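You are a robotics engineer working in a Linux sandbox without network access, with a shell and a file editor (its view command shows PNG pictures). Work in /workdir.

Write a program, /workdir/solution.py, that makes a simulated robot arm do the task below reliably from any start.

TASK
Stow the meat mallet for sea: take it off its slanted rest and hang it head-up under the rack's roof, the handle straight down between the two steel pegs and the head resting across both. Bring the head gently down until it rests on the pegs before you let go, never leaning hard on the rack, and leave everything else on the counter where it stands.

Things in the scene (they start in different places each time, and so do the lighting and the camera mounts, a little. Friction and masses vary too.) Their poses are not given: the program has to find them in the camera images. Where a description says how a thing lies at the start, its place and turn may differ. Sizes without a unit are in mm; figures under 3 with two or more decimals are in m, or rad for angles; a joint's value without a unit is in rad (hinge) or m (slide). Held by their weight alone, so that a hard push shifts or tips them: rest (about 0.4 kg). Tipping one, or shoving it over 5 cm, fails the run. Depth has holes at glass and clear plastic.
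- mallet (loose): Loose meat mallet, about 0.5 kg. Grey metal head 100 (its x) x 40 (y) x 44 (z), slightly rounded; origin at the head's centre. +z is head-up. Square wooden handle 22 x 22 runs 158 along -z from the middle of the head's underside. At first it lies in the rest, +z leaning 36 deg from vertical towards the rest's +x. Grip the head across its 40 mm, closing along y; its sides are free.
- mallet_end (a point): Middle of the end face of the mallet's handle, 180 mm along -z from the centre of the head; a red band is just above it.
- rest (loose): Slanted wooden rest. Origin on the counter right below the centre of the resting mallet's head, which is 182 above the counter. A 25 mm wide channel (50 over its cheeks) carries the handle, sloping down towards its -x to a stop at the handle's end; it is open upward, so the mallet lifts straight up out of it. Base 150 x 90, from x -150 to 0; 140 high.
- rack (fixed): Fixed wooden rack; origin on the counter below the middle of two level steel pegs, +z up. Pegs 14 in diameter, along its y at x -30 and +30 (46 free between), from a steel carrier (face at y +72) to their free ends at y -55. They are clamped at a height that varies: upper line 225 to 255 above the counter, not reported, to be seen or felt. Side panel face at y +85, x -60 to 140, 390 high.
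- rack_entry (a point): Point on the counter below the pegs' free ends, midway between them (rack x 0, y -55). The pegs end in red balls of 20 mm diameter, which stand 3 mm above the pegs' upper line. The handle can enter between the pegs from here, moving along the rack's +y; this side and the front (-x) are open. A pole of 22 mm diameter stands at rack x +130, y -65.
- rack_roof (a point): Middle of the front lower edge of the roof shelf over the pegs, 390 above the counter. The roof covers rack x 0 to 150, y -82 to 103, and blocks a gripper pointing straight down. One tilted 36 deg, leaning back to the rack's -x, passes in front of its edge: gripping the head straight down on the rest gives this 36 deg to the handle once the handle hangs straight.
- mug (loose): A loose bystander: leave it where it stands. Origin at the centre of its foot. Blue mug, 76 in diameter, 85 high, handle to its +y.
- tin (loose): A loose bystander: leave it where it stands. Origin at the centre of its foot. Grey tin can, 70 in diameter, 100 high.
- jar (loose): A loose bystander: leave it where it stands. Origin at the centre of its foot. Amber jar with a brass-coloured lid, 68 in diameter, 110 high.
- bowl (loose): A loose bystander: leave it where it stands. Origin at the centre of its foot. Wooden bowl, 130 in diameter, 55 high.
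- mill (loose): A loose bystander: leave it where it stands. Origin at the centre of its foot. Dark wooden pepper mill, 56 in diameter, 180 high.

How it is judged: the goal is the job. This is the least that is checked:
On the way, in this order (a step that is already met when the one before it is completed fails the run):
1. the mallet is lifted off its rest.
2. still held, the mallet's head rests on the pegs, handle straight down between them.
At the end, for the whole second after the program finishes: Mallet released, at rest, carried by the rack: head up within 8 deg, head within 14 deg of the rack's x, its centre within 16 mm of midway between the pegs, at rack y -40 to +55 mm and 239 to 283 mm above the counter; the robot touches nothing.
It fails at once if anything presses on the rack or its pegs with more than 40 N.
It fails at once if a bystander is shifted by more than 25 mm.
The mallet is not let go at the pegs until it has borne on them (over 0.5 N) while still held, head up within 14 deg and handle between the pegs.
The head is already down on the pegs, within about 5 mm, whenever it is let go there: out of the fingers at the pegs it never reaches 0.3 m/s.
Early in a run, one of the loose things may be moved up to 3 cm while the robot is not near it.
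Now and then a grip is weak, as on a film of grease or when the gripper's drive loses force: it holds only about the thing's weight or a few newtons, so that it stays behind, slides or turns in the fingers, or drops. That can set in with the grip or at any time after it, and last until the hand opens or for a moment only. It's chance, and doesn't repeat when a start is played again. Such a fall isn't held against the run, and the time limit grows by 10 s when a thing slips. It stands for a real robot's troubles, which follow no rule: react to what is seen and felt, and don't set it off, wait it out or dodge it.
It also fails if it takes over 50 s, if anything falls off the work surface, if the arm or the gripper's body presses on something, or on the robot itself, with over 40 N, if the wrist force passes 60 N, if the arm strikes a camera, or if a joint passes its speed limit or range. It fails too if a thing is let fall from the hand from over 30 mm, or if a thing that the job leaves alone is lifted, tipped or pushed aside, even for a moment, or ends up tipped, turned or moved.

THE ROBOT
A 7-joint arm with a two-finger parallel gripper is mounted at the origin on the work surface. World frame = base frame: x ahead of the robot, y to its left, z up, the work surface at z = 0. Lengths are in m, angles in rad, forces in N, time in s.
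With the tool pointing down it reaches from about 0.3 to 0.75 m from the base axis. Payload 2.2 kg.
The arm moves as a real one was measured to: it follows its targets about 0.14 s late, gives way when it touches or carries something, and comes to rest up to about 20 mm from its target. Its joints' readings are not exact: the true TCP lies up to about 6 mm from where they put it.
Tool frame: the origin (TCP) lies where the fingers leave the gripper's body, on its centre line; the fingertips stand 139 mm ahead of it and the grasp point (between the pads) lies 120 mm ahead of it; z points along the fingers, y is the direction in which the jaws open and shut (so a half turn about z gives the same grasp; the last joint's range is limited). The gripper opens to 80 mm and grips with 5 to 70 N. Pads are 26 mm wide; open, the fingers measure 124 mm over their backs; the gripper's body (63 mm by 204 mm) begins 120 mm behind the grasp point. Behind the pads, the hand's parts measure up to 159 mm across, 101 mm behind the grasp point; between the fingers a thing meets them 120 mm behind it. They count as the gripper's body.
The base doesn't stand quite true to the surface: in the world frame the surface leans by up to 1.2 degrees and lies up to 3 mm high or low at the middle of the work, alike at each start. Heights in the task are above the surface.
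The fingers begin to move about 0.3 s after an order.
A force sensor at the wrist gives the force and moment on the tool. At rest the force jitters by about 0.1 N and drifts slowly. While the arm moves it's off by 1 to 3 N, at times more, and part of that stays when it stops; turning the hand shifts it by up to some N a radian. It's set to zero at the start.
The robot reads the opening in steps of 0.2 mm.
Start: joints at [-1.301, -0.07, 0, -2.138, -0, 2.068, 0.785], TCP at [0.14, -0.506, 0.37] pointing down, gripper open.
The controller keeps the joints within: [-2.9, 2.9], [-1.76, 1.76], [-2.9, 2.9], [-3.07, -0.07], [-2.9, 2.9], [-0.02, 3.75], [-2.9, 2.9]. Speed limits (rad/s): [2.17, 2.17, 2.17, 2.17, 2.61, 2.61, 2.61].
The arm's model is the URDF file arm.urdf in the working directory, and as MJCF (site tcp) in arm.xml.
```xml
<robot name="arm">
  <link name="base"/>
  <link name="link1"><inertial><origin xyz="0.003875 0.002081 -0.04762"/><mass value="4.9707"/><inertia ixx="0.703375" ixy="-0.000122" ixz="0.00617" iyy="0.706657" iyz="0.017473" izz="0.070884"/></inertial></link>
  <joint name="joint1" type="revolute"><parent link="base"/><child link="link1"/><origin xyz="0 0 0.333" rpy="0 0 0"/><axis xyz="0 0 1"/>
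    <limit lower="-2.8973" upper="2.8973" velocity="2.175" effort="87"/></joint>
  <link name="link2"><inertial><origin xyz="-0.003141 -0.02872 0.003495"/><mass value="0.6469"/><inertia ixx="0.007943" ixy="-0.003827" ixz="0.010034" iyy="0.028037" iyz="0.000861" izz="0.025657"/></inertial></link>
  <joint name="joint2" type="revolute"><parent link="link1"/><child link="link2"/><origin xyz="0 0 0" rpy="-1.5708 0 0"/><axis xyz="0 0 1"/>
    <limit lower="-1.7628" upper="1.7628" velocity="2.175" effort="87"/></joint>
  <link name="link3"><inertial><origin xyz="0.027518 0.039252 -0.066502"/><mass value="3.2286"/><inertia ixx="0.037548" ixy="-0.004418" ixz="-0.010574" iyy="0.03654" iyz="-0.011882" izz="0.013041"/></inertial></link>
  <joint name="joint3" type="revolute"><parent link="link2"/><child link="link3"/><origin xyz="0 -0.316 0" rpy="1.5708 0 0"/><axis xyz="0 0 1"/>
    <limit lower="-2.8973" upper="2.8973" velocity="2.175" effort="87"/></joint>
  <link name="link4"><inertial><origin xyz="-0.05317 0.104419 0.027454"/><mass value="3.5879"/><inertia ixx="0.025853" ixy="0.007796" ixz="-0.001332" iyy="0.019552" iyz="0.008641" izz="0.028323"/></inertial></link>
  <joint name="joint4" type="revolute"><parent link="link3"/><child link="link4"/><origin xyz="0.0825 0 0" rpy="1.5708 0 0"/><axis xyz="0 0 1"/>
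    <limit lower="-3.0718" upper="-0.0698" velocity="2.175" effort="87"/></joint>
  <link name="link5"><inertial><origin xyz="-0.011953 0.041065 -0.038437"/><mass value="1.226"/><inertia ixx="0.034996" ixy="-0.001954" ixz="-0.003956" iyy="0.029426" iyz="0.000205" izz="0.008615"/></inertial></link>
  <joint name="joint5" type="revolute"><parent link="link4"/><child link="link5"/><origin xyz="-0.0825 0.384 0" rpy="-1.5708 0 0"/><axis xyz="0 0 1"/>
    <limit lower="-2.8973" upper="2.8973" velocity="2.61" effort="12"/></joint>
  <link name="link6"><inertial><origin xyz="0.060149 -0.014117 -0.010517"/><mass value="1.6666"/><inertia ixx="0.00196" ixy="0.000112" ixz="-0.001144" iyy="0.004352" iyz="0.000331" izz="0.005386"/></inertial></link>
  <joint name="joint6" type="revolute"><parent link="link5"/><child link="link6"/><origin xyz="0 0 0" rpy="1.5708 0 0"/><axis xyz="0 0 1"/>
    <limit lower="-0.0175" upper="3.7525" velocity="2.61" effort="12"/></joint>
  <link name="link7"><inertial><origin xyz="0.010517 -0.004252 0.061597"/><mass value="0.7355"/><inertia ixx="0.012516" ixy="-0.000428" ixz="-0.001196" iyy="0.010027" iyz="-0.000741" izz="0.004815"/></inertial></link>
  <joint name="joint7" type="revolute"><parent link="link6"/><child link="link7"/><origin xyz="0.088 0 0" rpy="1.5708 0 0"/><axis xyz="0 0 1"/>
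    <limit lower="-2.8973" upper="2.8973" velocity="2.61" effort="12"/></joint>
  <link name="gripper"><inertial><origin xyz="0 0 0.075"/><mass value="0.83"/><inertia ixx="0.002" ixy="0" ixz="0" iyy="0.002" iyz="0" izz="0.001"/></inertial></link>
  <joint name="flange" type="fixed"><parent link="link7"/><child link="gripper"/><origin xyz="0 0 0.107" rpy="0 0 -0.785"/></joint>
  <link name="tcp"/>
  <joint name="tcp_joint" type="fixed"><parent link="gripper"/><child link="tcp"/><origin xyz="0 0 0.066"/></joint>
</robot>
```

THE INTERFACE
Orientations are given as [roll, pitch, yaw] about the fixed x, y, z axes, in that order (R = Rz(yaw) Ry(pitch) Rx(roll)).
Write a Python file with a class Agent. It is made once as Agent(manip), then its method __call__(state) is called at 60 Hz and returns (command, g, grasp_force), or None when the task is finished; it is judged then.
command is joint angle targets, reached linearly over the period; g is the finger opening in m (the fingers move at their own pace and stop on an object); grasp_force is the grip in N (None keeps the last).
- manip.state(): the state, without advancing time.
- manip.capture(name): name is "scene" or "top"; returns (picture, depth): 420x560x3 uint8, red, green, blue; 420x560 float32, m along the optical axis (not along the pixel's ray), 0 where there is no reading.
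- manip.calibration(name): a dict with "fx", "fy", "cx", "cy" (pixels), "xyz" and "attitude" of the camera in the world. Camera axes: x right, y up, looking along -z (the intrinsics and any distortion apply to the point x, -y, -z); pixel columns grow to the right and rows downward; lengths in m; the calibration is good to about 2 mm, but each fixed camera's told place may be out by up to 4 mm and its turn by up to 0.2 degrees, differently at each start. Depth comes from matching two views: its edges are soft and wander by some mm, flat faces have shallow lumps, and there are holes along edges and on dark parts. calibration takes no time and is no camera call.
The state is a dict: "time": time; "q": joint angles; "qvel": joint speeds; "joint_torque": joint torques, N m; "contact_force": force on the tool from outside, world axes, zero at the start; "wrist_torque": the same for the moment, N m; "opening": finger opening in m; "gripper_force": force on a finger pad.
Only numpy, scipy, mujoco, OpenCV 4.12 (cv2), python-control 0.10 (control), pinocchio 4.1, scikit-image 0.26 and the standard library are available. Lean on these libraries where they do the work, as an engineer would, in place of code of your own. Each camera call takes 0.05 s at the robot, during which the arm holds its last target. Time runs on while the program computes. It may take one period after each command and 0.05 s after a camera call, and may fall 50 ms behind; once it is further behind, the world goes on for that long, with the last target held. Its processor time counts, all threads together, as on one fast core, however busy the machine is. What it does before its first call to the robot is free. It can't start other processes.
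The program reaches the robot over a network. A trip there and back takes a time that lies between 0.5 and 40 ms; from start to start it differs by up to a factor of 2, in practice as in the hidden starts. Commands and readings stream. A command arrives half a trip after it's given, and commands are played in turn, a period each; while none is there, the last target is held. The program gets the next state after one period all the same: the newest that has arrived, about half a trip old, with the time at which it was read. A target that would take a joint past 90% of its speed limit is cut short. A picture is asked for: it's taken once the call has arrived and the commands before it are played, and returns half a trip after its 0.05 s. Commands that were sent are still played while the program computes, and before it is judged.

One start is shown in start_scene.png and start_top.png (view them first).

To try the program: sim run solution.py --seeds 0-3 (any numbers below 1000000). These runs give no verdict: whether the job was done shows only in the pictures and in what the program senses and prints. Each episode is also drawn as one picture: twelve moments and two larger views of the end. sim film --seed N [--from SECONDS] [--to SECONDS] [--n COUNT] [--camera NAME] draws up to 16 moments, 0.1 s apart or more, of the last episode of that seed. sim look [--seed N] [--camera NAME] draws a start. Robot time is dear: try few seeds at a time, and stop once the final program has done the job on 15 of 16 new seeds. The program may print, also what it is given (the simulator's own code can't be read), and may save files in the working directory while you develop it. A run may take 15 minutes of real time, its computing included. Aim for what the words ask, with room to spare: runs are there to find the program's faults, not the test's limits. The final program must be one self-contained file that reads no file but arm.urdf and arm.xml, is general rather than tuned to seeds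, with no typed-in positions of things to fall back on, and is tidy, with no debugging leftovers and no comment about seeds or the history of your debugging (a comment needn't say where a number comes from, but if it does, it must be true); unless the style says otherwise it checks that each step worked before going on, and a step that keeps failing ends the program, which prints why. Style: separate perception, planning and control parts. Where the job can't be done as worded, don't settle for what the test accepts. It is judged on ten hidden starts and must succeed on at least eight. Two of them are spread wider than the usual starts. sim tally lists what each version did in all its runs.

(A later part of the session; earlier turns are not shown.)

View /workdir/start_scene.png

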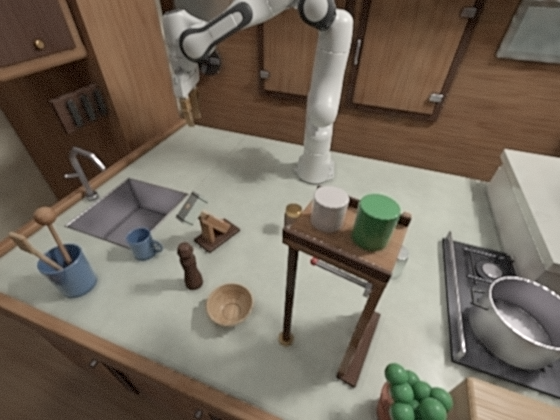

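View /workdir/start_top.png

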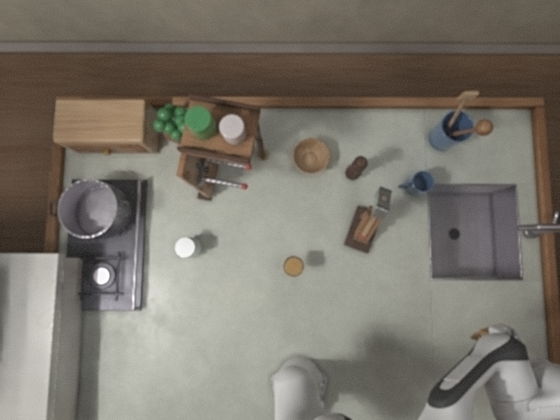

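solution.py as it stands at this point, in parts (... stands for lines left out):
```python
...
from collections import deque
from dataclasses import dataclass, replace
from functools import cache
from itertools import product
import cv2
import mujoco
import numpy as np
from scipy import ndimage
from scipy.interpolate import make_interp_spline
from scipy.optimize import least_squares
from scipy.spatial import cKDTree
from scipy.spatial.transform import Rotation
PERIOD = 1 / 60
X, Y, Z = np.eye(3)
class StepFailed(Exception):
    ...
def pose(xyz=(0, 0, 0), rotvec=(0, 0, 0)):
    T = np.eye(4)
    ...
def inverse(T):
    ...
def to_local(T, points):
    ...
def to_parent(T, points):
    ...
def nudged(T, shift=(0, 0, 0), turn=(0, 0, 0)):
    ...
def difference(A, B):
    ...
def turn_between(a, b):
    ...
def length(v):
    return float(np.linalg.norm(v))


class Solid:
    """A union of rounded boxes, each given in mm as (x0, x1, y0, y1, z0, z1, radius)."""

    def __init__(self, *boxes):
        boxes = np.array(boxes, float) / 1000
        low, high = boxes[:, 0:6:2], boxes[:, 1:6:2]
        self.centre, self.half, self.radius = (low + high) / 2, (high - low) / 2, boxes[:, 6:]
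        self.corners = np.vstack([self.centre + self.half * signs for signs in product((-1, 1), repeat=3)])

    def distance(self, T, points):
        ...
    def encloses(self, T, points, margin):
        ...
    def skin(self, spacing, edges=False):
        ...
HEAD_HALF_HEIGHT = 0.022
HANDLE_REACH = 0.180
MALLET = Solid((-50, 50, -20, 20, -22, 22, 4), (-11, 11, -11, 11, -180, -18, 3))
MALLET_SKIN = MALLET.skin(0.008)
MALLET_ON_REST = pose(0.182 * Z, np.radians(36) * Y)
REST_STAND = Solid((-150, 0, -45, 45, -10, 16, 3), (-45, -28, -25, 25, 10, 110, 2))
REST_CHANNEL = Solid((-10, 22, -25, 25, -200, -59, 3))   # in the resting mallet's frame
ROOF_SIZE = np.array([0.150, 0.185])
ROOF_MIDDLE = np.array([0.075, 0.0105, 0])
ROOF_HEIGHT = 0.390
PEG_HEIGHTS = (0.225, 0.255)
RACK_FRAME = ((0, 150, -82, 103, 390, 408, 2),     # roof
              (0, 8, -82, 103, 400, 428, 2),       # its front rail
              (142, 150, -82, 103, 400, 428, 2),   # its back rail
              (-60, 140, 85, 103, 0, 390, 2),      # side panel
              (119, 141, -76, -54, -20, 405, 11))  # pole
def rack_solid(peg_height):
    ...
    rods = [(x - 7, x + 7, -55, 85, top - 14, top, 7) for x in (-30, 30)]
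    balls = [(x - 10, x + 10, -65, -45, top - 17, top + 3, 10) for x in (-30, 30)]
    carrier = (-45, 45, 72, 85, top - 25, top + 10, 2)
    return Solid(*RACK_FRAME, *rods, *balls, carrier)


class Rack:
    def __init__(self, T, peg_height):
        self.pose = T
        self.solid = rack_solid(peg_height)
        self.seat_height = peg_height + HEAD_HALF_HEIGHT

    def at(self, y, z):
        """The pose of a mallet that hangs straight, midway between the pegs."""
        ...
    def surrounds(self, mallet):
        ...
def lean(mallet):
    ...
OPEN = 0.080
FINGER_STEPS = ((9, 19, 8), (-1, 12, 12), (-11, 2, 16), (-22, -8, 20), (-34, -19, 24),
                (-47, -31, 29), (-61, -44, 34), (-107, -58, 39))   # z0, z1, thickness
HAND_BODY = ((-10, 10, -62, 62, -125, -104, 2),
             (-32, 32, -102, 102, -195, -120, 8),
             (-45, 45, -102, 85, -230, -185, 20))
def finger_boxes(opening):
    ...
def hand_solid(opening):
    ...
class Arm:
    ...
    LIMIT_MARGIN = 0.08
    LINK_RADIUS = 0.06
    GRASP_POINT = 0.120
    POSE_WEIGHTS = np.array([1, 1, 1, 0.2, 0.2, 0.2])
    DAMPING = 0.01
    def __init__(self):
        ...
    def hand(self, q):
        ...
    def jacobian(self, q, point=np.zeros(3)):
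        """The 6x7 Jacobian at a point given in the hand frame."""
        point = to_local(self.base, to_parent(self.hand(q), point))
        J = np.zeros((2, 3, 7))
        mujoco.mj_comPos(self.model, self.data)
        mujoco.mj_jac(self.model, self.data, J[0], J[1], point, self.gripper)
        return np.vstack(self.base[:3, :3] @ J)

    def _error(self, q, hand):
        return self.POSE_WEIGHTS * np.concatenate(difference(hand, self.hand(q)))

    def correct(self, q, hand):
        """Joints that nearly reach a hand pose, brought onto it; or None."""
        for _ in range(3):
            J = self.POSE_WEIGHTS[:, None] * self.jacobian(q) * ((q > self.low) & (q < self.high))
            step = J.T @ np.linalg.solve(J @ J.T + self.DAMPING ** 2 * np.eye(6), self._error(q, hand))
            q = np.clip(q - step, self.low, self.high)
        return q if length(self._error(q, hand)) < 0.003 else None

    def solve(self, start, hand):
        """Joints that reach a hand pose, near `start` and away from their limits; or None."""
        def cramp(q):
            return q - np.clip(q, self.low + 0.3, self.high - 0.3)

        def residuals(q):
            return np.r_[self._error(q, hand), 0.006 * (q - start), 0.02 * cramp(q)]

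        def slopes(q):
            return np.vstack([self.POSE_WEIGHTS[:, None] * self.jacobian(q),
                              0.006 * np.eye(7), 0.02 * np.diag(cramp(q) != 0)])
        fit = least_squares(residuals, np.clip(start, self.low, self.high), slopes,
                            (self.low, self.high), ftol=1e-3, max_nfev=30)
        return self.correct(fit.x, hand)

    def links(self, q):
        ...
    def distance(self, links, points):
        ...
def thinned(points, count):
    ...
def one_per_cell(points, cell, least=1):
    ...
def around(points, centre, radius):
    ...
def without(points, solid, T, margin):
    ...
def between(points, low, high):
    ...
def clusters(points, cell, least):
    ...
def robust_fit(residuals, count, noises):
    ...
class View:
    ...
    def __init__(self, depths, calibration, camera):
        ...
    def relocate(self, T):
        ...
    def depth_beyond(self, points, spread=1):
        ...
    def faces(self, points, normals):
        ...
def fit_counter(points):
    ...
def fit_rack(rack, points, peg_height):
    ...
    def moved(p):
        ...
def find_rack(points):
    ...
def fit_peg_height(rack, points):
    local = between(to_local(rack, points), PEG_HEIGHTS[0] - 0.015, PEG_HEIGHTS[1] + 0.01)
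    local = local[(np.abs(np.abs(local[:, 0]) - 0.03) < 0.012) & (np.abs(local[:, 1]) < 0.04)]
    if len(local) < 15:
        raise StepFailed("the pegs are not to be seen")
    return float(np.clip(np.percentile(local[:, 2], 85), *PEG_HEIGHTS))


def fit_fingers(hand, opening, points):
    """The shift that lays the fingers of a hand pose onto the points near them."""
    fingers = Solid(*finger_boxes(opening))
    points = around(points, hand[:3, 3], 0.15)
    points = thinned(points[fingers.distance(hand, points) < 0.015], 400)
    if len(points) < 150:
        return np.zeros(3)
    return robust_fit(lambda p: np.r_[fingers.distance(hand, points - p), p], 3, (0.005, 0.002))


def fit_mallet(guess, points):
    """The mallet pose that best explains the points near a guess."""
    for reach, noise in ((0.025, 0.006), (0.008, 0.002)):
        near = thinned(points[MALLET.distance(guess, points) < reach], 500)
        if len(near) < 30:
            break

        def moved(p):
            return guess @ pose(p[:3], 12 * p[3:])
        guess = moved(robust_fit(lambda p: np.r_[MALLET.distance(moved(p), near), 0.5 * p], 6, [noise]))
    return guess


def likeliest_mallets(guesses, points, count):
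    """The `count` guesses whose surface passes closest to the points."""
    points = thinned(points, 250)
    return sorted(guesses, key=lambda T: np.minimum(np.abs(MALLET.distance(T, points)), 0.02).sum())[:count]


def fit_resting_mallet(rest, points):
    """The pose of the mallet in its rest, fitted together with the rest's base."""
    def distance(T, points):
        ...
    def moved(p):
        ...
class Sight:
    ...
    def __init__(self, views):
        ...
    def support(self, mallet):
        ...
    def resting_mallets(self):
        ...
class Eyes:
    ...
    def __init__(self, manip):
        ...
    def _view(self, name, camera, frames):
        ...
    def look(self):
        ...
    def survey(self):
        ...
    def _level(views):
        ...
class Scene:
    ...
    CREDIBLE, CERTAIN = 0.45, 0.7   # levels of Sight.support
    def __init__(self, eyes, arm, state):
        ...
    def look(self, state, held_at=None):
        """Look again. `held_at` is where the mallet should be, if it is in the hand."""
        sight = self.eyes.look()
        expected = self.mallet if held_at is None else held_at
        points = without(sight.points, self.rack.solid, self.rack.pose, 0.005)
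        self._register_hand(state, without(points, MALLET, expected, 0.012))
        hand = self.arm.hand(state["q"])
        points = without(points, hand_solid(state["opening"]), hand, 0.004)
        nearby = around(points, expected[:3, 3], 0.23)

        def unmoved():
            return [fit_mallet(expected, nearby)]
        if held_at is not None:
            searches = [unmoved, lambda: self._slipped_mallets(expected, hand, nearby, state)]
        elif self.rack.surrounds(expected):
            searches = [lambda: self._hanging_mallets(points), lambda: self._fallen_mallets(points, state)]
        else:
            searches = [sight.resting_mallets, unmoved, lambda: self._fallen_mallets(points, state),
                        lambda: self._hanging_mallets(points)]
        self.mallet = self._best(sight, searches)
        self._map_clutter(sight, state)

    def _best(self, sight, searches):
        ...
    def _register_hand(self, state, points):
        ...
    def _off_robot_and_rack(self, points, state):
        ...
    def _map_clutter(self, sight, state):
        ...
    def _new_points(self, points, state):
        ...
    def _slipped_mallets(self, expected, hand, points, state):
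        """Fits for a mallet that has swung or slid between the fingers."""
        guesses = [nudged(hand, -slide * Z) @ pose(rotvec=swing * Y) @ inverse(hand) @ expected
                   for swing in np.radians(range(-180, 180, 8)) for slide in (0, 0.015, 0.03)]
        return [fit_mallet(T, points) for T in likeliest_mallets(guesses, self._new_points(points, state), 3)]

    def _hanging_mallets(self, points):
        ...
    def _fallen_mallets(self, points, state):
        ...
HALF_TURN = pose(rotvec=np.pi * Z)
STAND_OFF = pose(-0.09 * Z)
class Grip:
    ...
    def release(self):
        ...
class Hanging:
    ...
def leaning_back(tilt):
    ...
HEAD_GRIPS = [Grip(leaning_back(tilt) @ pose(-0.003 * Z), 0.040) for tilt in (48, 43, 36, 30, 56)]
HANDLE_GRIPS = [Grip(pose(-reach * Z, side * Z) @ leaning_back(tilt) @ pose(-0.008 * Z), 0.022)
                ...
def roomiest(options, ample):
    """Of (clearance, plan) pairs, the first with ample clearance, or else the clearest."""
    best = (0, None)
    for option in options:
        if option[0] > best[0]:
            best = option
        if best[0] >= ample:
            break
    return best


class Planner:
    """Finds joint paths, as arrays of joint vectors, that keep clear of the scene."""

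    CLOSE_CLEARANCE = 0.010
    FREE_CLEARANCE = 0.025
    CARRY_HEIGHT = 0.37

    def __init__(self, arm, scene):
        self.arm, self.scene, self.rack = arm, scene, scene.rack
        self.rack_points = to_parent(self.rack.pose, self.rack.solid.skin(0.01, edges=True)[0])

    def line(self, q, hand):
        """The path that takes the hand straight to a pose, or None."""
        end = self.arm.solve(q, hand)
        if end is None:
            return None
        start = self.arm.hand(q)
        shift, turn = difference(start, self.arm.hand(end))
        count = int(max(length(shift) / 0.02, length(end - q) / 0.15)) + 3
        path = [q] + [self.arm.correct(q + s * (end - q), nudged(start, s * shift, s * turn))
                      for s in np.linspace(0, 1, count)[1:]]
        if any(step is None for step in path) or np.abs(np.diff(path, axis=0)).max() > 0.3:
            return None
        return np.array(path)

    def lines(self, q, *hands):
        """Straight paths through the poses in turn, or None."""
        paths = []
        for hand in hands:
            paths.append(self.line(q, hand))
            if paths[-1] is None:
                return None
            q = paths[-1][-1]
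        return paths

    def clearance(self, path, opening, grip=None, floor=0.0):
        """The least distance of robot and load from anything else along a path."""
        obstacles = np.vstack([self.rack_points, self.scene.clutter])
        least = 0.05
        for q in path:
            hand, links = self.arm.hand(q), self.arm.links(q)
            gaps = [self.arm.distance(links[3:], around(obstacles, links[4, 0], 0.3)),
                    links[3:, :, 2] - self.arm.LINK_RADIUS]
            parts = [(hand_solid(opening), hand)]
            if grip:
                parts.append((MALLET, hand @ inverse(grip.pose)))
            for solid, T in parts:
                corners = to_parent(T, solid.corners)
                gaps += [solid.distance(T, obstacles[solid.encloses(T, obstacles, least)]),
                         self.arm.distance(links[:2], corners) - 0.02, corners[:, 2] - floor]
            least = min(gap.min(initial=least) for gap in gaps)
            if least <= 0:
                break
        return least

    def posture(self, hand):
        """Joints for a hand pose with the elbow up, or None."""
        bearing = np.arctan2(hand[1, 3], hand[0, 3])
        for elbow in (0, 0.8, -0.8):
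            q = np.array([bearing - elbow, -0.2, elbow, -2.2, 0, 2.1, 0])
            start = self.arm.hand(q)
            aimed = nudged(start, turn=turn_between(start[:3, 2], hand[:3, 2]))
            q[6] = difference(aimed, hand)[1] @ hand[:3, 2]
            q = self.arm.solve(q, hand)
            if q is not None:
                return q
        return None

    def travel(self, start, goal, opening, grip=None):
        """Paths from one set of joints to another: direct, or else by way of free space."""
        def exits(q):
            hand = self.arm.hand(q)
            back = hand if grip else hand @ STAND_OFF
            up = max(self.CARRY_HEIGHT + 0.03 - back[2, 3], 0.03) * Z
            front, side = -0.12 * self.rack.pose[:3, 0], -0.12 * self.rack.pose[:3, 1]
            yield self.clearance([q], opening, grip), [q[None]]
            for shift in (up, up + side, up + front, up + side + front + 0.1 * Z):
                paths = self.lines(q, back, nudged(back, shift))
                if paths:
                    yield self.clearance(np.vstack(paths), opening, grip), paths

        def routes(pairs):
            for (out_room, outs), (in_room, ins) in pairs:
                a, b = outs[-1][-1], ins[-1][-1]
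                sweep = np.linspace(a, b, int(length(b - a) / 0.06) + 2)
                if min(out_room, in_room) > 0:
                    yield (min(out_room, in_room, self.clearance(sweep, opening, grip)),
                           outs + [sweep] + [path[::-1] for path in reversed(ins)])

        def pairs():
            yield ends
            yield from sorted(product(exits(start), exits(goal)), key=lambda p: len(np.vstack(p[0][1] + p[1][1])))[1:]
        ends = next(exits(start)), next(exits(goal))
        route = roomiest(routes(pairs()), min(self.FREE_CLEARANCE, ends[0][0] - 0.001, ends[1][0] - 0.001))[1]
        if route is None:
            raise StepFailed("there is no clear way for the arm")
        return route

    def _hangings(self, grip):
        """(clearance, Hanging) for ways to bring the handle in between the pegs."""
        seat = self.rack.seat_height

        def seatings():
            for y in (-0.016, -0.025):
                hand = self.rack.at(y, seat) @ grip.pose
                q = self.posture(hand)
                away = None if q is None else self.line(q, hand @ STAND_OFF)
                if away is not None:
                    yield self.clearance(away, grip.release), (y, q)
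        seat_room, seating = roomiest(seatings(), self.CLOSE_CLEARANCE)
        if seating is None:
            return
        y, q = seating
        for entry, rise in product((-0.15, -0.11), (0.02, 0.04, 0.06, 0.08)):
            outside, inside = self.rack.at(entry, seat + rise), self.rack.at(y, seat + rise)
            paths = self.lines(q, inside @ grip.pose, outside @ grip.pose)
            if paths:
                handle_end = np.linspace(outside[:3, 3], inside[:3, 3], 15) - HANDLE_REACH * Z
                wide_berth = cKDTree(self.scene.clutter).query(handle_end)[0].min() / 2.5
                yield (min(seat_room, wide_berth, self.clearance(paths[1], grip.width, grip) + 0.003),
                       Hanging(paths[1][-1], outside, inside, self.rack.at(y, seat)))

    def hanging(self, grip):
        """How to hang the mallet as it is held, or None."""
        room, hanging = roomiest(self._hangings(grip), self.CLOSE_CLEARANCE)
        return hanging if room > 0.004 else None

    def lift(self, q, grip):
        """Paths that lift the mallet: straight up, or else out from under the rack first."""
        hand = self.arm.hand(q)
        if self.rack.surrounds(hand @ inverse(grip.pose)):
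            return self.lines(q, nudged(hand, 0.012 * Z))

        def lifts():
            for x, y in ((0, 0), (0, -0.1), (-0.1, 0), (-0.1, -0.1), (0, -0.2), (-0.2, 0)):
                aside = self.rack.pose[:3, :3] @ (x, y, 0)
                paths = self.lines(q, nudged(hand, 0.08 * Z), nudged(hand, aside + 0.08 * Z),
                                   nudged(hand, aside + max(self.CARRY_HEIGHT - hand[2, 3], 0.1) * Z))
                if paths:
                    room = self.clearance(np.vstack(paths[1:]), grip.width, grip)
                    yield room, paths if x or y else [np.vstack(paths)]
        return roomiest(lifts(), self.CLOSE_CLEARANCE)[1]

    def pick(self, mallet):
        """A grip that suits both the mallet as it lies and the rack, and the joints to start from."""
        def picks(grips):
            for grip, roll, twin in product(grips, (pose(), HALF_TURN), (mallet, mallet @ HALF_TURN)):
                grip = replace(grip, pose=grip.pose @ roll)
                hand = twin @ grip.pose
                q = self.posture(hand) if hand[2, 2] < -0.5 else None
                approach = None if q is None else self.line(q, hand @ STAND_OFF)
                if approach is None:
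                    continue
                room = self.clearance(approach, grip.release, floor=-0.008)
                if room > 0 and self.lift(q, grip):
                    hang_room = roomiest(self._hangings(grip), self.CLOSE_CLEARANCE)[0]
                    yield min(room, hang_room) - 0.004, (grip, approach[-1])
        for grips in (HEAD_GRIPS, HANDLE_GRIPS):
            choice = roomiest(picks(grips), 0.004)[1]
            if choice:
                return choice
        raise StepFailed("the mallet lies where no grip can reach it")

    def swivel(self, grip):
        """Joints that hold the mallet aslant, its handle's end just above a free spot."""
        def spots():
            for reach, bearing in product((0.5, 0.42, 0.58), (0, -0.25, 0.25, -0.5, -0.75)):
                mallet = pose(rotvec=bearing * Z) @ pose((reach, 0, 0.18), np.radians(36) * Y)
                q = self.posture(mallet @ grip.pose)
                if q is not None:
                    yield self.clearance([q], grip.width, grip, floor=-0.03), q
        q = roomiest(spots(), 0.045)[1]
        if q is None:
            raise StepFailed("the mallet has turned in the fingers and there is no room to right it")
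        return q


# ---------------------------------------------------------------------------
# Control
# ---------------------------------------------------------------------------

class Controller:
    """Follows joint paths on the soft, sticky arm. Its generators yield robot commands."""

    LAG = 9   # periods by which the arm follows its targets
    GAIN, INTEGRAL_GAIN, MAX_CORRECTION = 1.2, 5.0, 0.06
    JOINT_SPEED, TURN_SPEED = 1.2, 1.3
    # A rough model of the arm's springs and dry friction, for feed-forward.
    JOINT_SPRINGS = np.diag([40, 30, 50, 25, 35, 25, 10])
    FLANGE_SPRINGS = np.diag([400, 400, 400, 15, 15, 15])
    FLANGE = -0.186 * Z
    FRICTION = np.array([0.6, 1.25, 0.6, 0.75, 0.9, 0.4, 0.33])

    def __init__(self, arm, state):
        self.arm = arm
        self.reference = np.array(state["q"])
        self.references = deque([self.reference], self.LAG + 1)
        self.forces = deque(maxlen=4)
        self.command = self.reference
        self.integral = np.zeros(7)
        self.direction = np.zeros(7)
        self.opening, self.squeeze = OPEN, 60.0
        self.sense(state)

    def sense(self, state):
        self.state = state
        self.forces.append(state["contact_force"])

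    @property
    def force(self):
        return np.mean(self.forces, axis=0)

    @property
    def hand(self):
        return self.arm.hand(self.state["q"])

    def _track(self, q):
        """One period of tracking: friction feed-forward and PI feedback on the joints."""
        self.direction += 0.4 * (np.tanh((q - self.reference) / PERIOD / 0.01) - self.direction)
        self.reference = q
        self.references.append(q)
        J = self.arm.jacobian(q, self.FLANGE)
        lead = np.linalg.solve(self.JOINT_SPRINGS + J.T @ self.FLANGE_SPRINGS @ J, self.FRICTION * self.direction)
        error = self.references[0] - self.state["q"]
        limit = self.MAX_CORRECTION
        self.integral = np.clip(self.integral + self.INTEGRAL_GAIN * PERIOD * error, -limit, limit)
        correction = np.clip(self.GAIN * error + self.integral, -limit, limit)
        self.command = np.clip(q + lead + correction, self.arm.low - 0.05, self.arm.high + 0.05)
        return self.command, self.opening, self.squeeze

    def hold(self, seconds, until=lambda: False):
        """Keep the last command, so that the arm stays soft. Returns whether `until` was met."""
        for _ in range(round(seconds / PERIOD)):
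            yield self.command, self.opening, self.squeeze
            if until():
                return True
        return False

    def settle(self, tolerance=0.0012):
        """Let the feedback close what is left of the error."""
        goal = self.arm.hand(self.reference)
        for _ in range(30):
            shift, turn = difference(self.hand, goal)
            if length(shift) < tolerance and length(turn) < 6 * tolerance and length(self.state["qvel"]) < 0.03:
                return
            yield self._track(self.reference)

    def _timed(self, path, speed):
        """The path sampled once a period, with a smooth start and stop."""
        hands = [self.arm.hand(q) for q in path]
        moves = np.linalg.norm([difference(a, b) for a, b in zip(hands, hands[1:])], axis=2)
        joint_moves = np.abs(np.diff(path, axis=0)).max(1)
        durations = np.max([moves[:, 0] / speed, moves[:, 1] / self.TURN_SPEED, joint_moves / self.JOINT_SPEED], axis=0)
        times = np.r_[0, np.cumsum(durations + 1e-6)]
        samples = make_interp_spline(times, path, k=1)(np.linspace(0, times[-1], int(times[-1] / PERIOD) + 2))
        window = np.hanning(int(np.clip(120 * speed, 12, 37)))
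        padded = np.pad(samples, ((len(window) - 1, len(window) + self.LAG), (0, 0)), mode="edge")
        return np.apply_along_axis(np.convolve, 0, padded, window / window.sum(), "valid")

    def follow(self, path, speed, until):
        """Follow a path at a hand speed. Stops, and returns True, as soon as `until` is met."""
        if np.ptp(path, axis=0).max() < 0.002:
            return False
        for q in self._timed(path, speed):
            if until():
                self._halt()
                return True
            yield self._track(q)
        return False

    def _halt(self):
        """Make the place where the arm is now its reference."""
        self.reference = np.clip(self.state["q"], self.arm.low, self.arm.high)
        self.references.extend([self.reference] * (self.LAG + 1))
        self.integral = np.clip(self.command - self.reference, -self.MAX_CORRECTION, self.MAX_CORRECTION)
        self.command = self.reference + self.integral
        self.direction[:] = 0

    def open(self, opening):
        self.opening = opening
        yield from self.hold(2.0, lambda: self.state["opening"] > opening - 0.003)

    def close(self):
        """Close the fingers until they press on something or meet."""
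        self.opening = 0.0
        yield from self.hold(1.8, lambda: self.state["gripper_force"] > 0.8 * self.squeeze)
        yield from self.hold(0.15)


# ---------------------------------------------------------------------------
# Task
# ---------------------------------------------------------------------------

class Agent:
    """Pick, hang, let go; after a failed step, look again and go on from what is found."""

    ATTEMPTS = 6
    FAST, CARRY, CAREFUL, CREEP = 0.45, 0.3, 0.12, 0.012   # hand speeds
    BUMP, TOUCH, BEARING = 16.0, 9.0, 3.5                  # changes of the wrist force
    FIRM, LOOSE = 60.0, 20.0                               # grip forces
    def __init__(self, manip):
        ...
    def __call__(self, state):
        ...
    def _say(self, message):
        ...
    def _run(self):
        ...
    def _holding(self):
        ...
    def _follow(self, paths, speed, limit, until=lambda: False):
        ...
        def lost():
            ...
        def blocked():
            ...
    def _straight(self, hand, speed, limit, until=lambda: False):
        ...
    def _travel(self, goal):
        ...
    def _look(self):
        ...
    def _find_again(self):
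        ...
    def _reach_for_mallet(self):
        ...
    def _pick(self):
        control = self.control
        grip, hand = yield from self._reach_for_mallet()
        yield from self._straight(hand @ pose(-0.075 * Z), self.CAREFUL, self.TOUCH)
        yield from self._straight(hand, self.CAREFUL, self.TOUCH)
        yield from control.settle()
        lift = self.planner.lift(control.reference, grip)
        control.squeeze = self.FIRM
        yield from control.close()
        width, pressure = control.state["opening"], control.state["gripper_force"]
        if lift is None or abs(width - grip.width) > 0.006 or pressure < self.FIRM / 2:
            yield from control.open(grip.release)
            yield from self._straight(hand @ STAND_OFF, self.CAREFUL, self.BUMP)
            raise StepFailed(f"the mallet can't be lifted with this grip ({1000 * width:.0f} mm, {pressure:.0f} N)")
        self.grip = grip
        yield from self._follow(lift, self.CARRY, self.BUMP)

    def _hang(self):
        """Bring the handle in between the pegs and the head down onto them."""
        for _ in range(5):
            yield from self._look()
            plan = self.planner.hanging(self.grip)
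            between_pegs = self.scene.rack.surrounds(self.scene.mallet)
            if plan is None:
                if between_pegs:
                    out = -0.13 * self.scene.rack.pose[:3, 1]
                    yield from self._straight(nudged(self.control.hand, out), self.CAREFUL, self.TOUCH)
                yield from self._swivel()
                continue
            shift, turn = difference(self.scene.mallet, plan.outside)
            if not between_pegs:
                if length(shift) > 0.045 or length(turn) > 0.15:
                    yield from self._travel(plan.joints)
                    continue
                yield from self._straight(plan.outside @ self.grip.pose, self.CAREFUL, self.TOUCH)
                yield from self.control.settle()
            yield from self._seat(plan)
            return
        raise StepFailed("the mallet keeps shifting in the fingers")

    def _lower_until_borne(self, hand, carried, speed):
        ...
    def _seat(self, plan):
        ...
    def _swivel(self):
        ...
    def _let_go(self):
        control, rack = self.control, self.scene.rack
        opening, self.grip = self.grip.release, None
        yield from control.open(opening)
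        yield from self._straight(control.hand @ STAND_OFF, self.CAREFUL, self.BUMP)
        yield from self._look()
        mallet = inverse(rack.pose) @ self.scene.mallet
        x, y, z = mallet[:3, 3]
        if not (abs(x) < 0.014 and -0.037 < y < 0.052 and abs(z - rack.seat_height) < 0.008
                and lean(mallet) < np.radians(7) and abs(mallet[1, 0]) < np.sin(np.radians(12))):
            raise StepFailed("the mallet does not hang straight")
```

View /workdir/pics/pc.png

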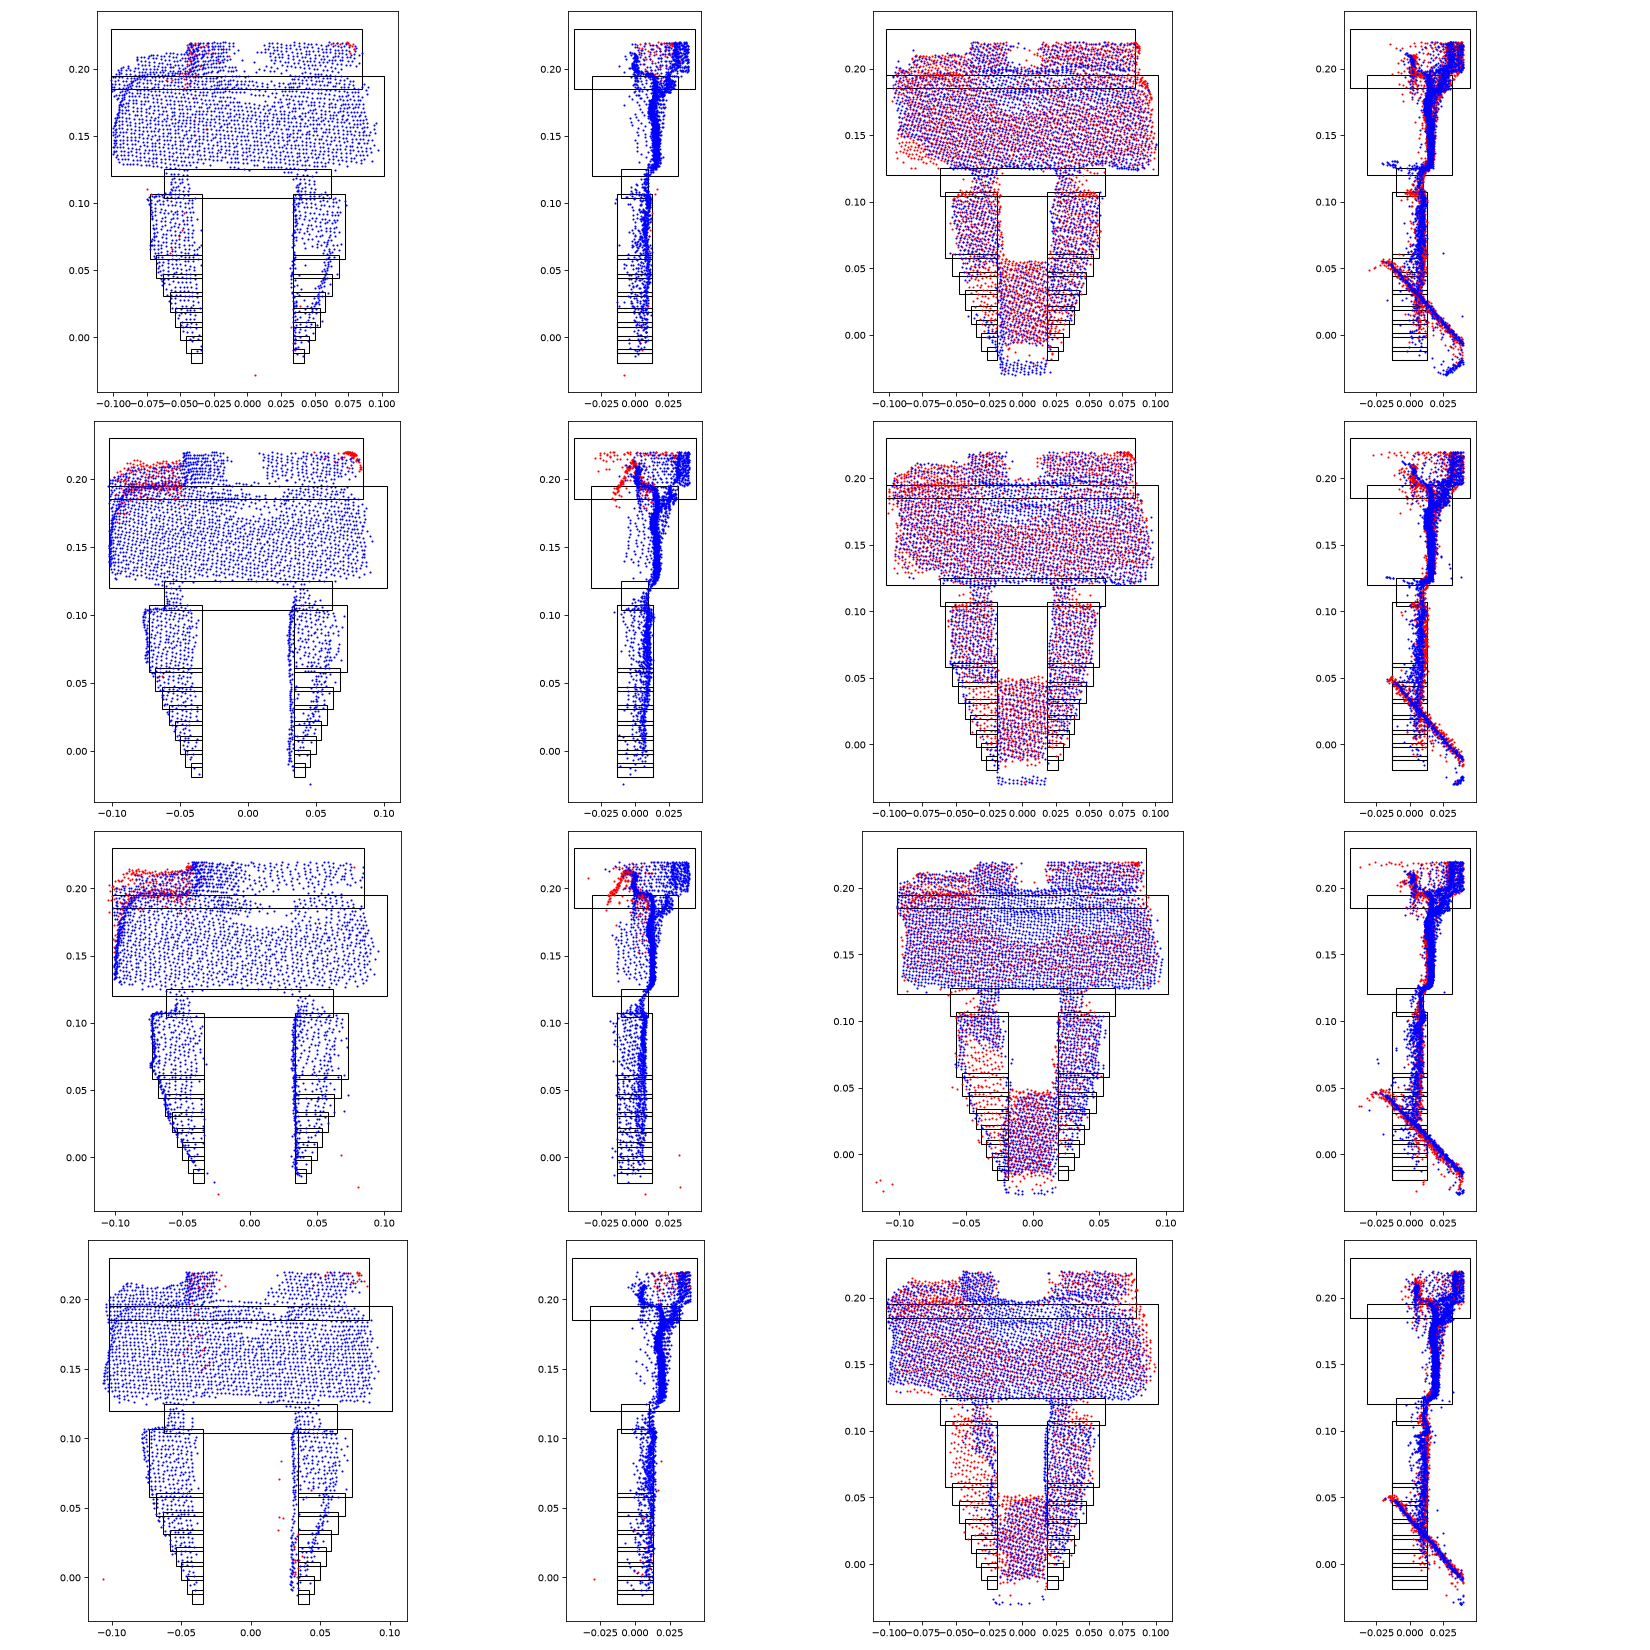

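```bash
cd /workdir; cat > dev/ed.py <<'E'
def edit(*pairs,f='/workdir/solution.py'):
    s=open(f).read()
    for p in pairs:
        if len(p)==2:
            assert s.count(p[0])==1,(s.count(p[0]),p[0]); s=s.replace(*p)
        else:
            assert s.count(p[0])==1,(s.count(p[0]),p[0]); a=s.index(p[0]); b=s.index(p[1],a) if p[1] else len(s); s=s[:a]+p[2]+s[b:]
    open(f,'w').write(s)
E
rm dev/p[1-5]_*.py; cd dev; python - <<'E'
from ed import edit
edit(
('''    def solve(self, start, hand):
        """Joints that reach a hand pose, near `start` and away from their limits; or None."""''',
'''    def solve(self, start, hand, margin=0.05):
        """Joints for a hand pose, near `start` and if possible `margin` from their limits; or None."""'''),
("self.low + 0.3, self.high - 0.3","self.low + margin, self.high - margin"),
("0.02 * cramp(q)","0.03 * cramp(q)"),("0.02 * np.diag(cramp","0.03 * np.diag(cramp"),
("            q = self.arm.solve(q, hand)\n","            q = self.arm.solve(q, hand, margin=0.35)\n"),
('''        """Joints for a hand pose with the elbow up, or None."""
''','''        """Joints for a hand pose, like `near` if that is close and else with the elbow up; or None."""
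        if near is not None:
            shift, turn = difference(self.arm.hand(near), hand)
            q = self.arm.solve(near, hand) if length(shift) < 0.2 and length(turn) < 0.2 else None
            if q is not None:
                return q
'''),("def posture(self, hand):","def posture(self, hand, near=None):"),
('def fit_fingers','def likeliest','''def fit_fingers(hand, opening, points):
    """How far from a hand pose, along the jaws' travel, the points show the fingers to be."""
    fingers = Solid(*finger_boxes(opening))
    points = around(points, hand[:3, 3], 0.15)
    points = thinned(points[fingers.distance(hand, points) < 0.015], 400)
    if len(points) < 150:
        return np.zeros(3)
    shift = robust_fit(lambda p: np.r_[fingers.distance(hand, points - p), p], 3, (0.005, 0.002))
    return (shift @ hand[:3, 1]) * hand[:3, 1]


def fit_mallet(guess, points, axes=(X, Y, Z)):
    """The mallet pose that best explains the points near a guess, turned only about `axes`."""
    for reach, noise in ((0.025, 0.006), (0.008, 0.002)):
        near = thinned(points[MALLET.distance(guess, points) < reach], 500)
        if len(near) < 30:
            break

        def moved(p):
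            return nudged(guess, p[:3], 12 * p[3:] @ axes)
        guess = moved(robust_fit(lambda p: np.r_[MALLET.distance(moved(p), near), 0.5 * p],
                                 3 + len(axes), [noise]))
    return guess


'''),
('''
        def unmoved():
            return [fit_mallet(expected, nearby)]
        if held_at is not None:
            searches = [unmoved, lambda: self._slipped_mallets(expected, hand, nearby, state)]
''','''        if held_at is not None:
            searches = [lambda: [fit_mallet(expected, nearby, [hand[:3, 1]])],
                        lambda: self._slipped_mallets(expected, hand, nearby, state)]
'''),
('''sight.resting_mallets, unmoved, lambda: self._fallen_mallets(points, state),
                        lambda: self._hanging_mallets(points)]''','''sight.resting_mallets, lambda: [fit_mallet(expected, nearby)],
                        lambda: self._fallen_mallets(points, state), lambda: self._hanging_mallets(points)]'''),
('''        return [fit_mallet(T, points) for T in likeliest_mallets(guesses, self._new_points(points, state), 3)]''',
'''        guesses = likeliest_mallets(guesses, self._new_points(points, state), 3)
        return [fit_mallet(T, points, [hand[:3, 1]]) for T in guesses]'''),
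('    def _hangings(self, grip):','        seat_room, seating','''    def withdrawal(self, q, opening):
        """(clearance, path) that takes the open fingers back from a hanging mallet."""
        def paths():
            hand = self.arm.hand(q)
            for back, up in ((0.06, 0), (0.035, 0.025), (0.02, 0.01)):
                path = self.line(q, nudged(hand @ pose(-back * Z), up * Z))
                if path is not None:
                    yield self.clearance(path, opening), path
        return roomiest(paths(), self.clearance([q], opening) - 0.002)

    def _hangings(self, grip, near=None):
        """(clearance, Hanging) for ways to bring the handle in between the pegs."""
        seat = self.rack.seat_height

        def seatings():
            for y in (-0.016, -0.025):
                q = self.posture(self.rack.at(y, seat) @ grip.pose, near)
                if q is not None:
                    joint_room = 0.006 + np.minimum(q - self.arm.low, self.arm.high - q).min() / 80
                    yield min(self.withdrawal(q, grip.release)[0], joint_room), (y, q)
'''),
('''    def hanging(self, grip):
        """How to hang the mallet as it is held, or None."""
        room, hanging = roomiest(self._hangings(grip), self.CLOSE_CLEARANCE)
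        return hanging if room > 0.004 else None''','''    def hanging(self, q, grip):
        """How to hang the mallet as it is held, or None."""
        room, hanging = roomiest(self._hangings(grip, q), self.CLOSE_CLEARANCE)
        return hanging if room > 0.002 else None'''),
("self.planner.hanging(self.grip)","self.planner.hanging(self.control.reference, self.grip)"),
('    LAG = 9 ','    def __init__','''    DELAY = 3   # periods from giving a command to reading its first effect
    GAIN, INTEGRAL_GAIN, MAX_CORRECTION = 1.0, 4.0, 0.06
    JOINT_SPEED, TURN_SPEED = 1.1, 1.3
    # A model of the arm's springs, dampers and dry friction, for feed-forward.
    JOINT_SPRINGS = np.diag([40, 30, 50, 25, 35, 25, 10])
    JOINT_DAMPERS = np.diag([5, 6, 6, 5.5, 3, 2.3, 1])
    FLANGE_SPRINGS = np.diag([400, 400, 400, 15, 15, 15])
    FLANGE_DAMPERS = np.diag([37, 37, 37, 2, 2, 2])
    FLANGE = -0.186 * Z
    FRICTION = np.array([0.6, 1.25, 0.6, 0.75, 0.9, 0.4, 0.33])

'''),
("deque([self.reference], self.LAG + 1)","deque([self.reference] * (self.DELAY + 1), self.DELAY + 1)"),
('    def _track(self, q):','        error = self.references[0]','''    def _lead(self):
        """How far the target must run ahead of the reference for the arm to keep up."""
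        earlier, previous, q = list(self.references)[-3:]
        speed, acceleration = (q - previous) / PERIOD, (q - 2 * previous + earlier) / PERIOD ** 2
        self.direction += 0.4 * (np.tanh(speed / 0.01) - self.direction)
        J = self.arm.jacobian(q, self.FLANGE)
        torque = (self.arm.inertial_torque(q, acceleration) + self.FRICTION * self.direction
                  + (self.JOINT_DAMPERS + J.T @ self.FLANGE_DAMPERS @ J) @ speed)
        return np.linalg.solve(self.JOINT_SPRINGS + J.T @ self.FLANGE_SPRINGS @ J, torque)

    def _track(self, q):
        """One period of tracking: feed-forward, and PI feedback on the joints."""
        self.reference = q
        self.references.append(q)
'''),
("q + lead + correction","q + self._lead() + correction"),
('''    def _error(self''','''    def inertial_torque(self, q, acceleration):
        self.data.qpos[:] = q
        mujoco.mj_fwdPosition(self.model, self.data)
        torque = np.zeros(7)
        mujoco.mj_mulM(self.model, self.data, torque, acceleration)
        return torque

    def _error(self'''),
('        joint_moves = np.abs','    def follow','''        joint_moves = np.abs(np.diff(path, axis=0)).max(1)
        durations = np.max([moves[:, 0] / speed, moves[:, 1] / self.TURN_SPEED,
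                            joint_moves / min(self.JOINT_SPEED, 0.2 + 3 * speed)], axis=0)
        times = np.r_[0, np.cumsum(durations + 1e-6)]
        samples = make_interp_spline(times, path, k=1)(np.linspace(0, times[-1], int(times[-1] / PERIOD) + 2))
        window = np.hanning(int(min(14 + 100 * speed, 42)))
        padded = np.pad(samples, ((len(window) - 1, len(window) + self.DELAY), (0, 0)), mode="edge")
        return np.apply_along_axis(np.convolve, 0, padded, window / window.sum(), "valid")

'''),
("(self.LAG + 1))","(self.DELAY + 1))"),
('''        yield from self._straight(control.hand @ STAND_OFF, self.CAREFUL, self.BUMP)
        yield from self._look()
        mallet = inverse''','''        path = self.planner.withdrawal(control.reference, opening)[1]
        if path is not None:
            yield from self._follow([path], self.CAREFUL, self.BUMP)
        yield from self._look()
        mallet = inverse'''),
('''        yield from self._straight(hand @ pose(-0.075 * Z), self.CAREFUL, self.TOUCH)
        yield from self._straight(hand, self.CAREFUL, self.TOUCH)
''','''        approach = self.planner.lines(control.reference, hand @ pose(-0.075 * Z), hand)
        yield from self._follow(approach and [np.vstack(approach)], self.CAREFUL, self.TOUCH)
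'''),
('''        self.grip = grip
        yield from self._follow(lift, self.CARRY, self.BUMP)''','''        self.grip = grip
        yield from self._follow(lift, self.LIFT, self.BUMP)'''),
("    FAST, CARRY, CAREFUL, CREEP","\n    def __init__",'''    FAST, CARRY, LIFT, CAREFUL, CREEP = 0.45, 0.3, 0.17, 0.12, 0.012   # hand speeds
    BUMP, TOUCH, BEARING = 16.0, 9.0, 3.5                              # changes of the wrist force
    FIRM, LOOSE = 60.0, 20.0                                           # grip forces
'''),
)
E
cd ..; python dev/mock.py 'range(32)' 1.4 none
```

```text
OK   seed 0 T 21.5 cpu 1.3 pos [  1. -17. 271.] rack [0.64 0.24 0.24] rest [ 0.44 -0.05 -0.85] moved rest 0 by 0 v 1.12 {'mallet-rest': 7, 'mallet-rack': 6} 
OK   seed 1 T 18.9 cpu 1.3 pos [ -0. -15. 275.] rack [ 0.58  0.33 -0.2 ] rest [ 0.5  -0.2   0.26] moved rest 0 by 0 v 1.12 {'mallet-rest': 6, 'mallet-rack': 9} 
OK   seed 2 T 19.8 cpu 2.4 pos [  2. -24. 250.] rack [0.5  0.18 0.18] rest [ 0.55 -0.1  -0.64] moved rest 0 by 0 v 1.03 {'mallet-rest': 7, 'mallet-rack': 7} 
OK   seed 3 T 18.3 cpu 2.7 pos [  2. -24. 264.] rack [0.45 0.17 0.17] rest [ 0.46 -0.2  -0.23] moved rest 0 by 0 v 1.10 {'mallet-rest': 5, 'mallet-rack': 7} 
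OK   seed 4 T 17.9 cpu 1.0 pos [  0. -15. 249.] rack [0.71 0.23 0.27] rest [ 0.55 -0.22  0.22] moved rest 0 by 0 v 0.97 {'mallet-rest': 6, 'mallet-rack': 7} 
OK   seed 5 T 18.4 cpu 0.9 pos [  0. -16. 256.] rack [0.66 0.3  0.01] rest [ 0.45 -0.22 -0.33] moved rest 0 by 0 v 1.08 {'mallet-rest': 6, 'mallet-rack': 6} 
OK   seed 6 T 19.4 cpu 1.2 pos [  0. -14. 258.] rack [ 0.59  0.19 -0.07] rest [ 0.62 -0.13  0.04] moved rest 0 by 0 v 1.11 {'mallet-rest': 10, 'mallet-rack': 8} 
OK   seed 7 T 17.8 cpu 1.0 pos [ -0. -17. 254.] rack [0.61 0.32 0.15] rest [ 0.5  -0.04 -0.89] moved rest 0 by 0 v 1.08 {'mallet-rest': 4, 'mallet-rack': 6} 
OK   seed 8 T 19.6 cpu 1.6 pos [  1. -24. 271.] rack [ 0.52  0.34 -0.1 ] rest [ 0.6  -0.21 -0.29] moved rest 0 by 0 v 1.02 {'mallet-rest': 6, 'mallet-rack': 5} 
OK   seed 9 T 21.0 cpu 1.4 pos [ -0. -25. 262.] rack [ 0.7   0.12 -0.04] rest [ 0.46 -0.35  0.26] moved rest 1 by 0 v 1.14 {'mallet-rest': 7, 'mallet-rack': 12} 
OK   seed 10 T 19.2 cpu 1.2 pos [  1. -16. 251.] rack [0.71 0.16 0.18] rest [ 0.54 -0.3   0.06] moved rest 0 by 0 v 1.08 {'mallet-rest': 11, 'mallet-rack': 6} 
OK   seed 11 T 21.8 cpu 1.7 pos [  1. -15. 248.] rack [0.47 0.23 0.06] rest [ 0.47 -0.03 -0.8 ] moved rest 1 by 0 v 1.12 {'mallet-rest': 7, 'mallet-rack': 6} 
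OK   seed 12 T 19.2 cpu 1.6 pos [  0. -24. 252.] rack [ 0.5   0.33 -0.17] rest [ 0.51 -0.27  0.04] moved rest 0 by 0 v 1.11 {'mallet-rest': 5, 'mallet-rack': 5} 
OK   seed 13 T 18.1 cpu 1.0 pos [  2. -15. 255.] rack [0.68 0.31 0.17] rest [ 0.46 -0.02 -0.04] moved rest 0 by 0 v 1.09 {'mallet-rest': 7, 'mallet-rack': 7} 
OK   seed 14 T 20.5 cpu 1.0 pos [  1. -18. 273.] rack [0.67 0.2  0.11] rest [ 0.56 -0.16  0.17] moved rest 0 by 0 v 1.11 {'mallet-rest': 7, 'mallet-rack': 13} 
OK   seed 15 T 18.3 cpu 1.0 pos [ -0. -15. 248.] rack [ 0.63  0.3  -0.09] rest [ 0.55 -0.3   0.11] moved rest 0 by 0 v 1.11 {'mallet-rest': 9, 'mallet-rack': 7} 
OK   seed 16 T 20.7 cpu 1.6 pos [  2. -23. 257.] rack [ 0.59  0.21 -0.23] rest [ 0.56 -0.34  0.32] moved rest 0 by 0 v 1.15 {'mallet-rest': 14, 'mallet-rack': 9} 
OK   seed 17 T 20.4 cpu 1.2 pos [  0. -19. 258.] rack [0.68 0.15 0.03] rest [ 0.48 -0.21 -0.3 ] moved rest 0 by 0 v 1.11 {'mallet-rest': 6, 'mallet-rack': 10} 
OK   seed 18 T 19.7 cpu 1.7 pos [  1. -24. 249.] rack [ 0.55  0.28 -0.12] rest [ 0.62 -0.15  0.  ] moved rest 0 by 0 v 1.12 {'mallet-rest': 6, 'mallet-rack': 10} 
OK   seed 19 T 18.2 cpu 1.4 pos [ -0. -23. 249.] rack [ 0.55  0.33 -0.13] rest [ 0.5  -0.1   0.19] moved rest 0 by 0 v 1.12 {'mallet-rest': 6, 'mallet-rack': 10} 
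OK   seed 20 T 19.6 cpu 1.4 pos [ -0. -23. 263.] rack [ 0.51  0.22 -0.21] rest [ 0.52 -0.32 -0.76] moved rest 0 by 0 v 0.88 {'mallet-rest': 5, 'mallet-rack': 9} 
OK   seed 21 T 17.4 cpu 0.9 pos [  1. -16. 250.] rack [0.66 0.25 0.12] rest [ 0.56 -0.01 -0.31] moved rest 0 by 0 v 1.11 {'mallet-rest': 5, 'mallet-rack': 7} 
OK   seed 22 T 19.2 cpu 1.1 pos [  1. -16. 265.] rack [0.67 0.13 0.03] rest [ 0.45 -0.18 -0.44] moved rest 0 by 0 v 1.09 {'mallet-rest': 5, 'mallet-rack': 8} 
OK   seed 23 T 19.3 cpu 1.5 pos [  0. -14. 250.] rack [ 0.63  0.26 -0.21] rest [ 0.56 -0.05 -0.62] moved rest 0 by 0 v 1.07 {'mallet-rest': 8, 'mallet-rack': 8} 
OK   seed 24 T 18.2 cpu 1.0 pos [  1. -16. 262.] rack [0.53 0.21 0.04] rest [ 0.55 -0.15  0.32] moved rest 0 by 0 v 1.11 {'mallet-rest': 6, 'mallet-rack': 8} 
OK   seed 25 T 19.5 cpu 2.1 pos [  3. -25. 258.] rack [ 0.48  0.12 -0.16] rest [ 0.44 -0.28  0.49] moved rest 0 by 0 v 1.11 {'mallet-rest': 5, 'mallet-rack': 10} 
OK   seed 26 T 19.8 cpu 1.4 pos [  1. -26. 268.] rack [ 0.57  0.17 -0.24] rest [ 0.59 -0.16 -0.01] moved rest 1 by 0 v 1.13 {'mallet-rest': 10, 'mallet-rack': 16} 
OK   seed 27 T 18.4 cpu 1.1 pos [  0. -14. 257.] rack [ 0.63  0.19 -0.21] rest [ 0.61 -0.07 -0.89] moved rest 0 by 0 v 1.07 {'mallet-rest': 9, 'mallet-rack': 7} 
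OK   seed 28 T 20.0 cpu 1.3 pos [  2. -26. 248.] rack [0.68 0.32 0.15] rest [ 0.45 -0.23  0.33] moved rest 0 by 0 v 1.10 {'mallet-rest': 4, 'mallet-rack': 8} 
OK   seed 29 T 20.5 cpu 1.5 pos [  3. -15. 255.] rack [0.44 0.23 0.01] rest [ 0.47 -0.34 -0.35] moved rest 0 by 0 v 1.04 {'mallet-rest': 10, 'mallet-rack': 13} 
OK   seed 30 T 18.9 cpu 1.2 pos [  1. -14. 265.] rack [ 0.5   0.21 -0.23] rest [ 0.59 -0.05 -0.44] moved rest 0 by 0 v 1.16 {'mallet-rest': 4, 'mallet-rack': 6} 
OK   seed 31 T 21.0 cpu 1.2 pos [  3. -15. 261.] rack [0.69 0.13 0.1 ] rest [ 0.57 -0.34 -0.83] moved rest 0 by 0 v 1.10 {'mallet-rest': 5, 'mallet-rack': 11}
```

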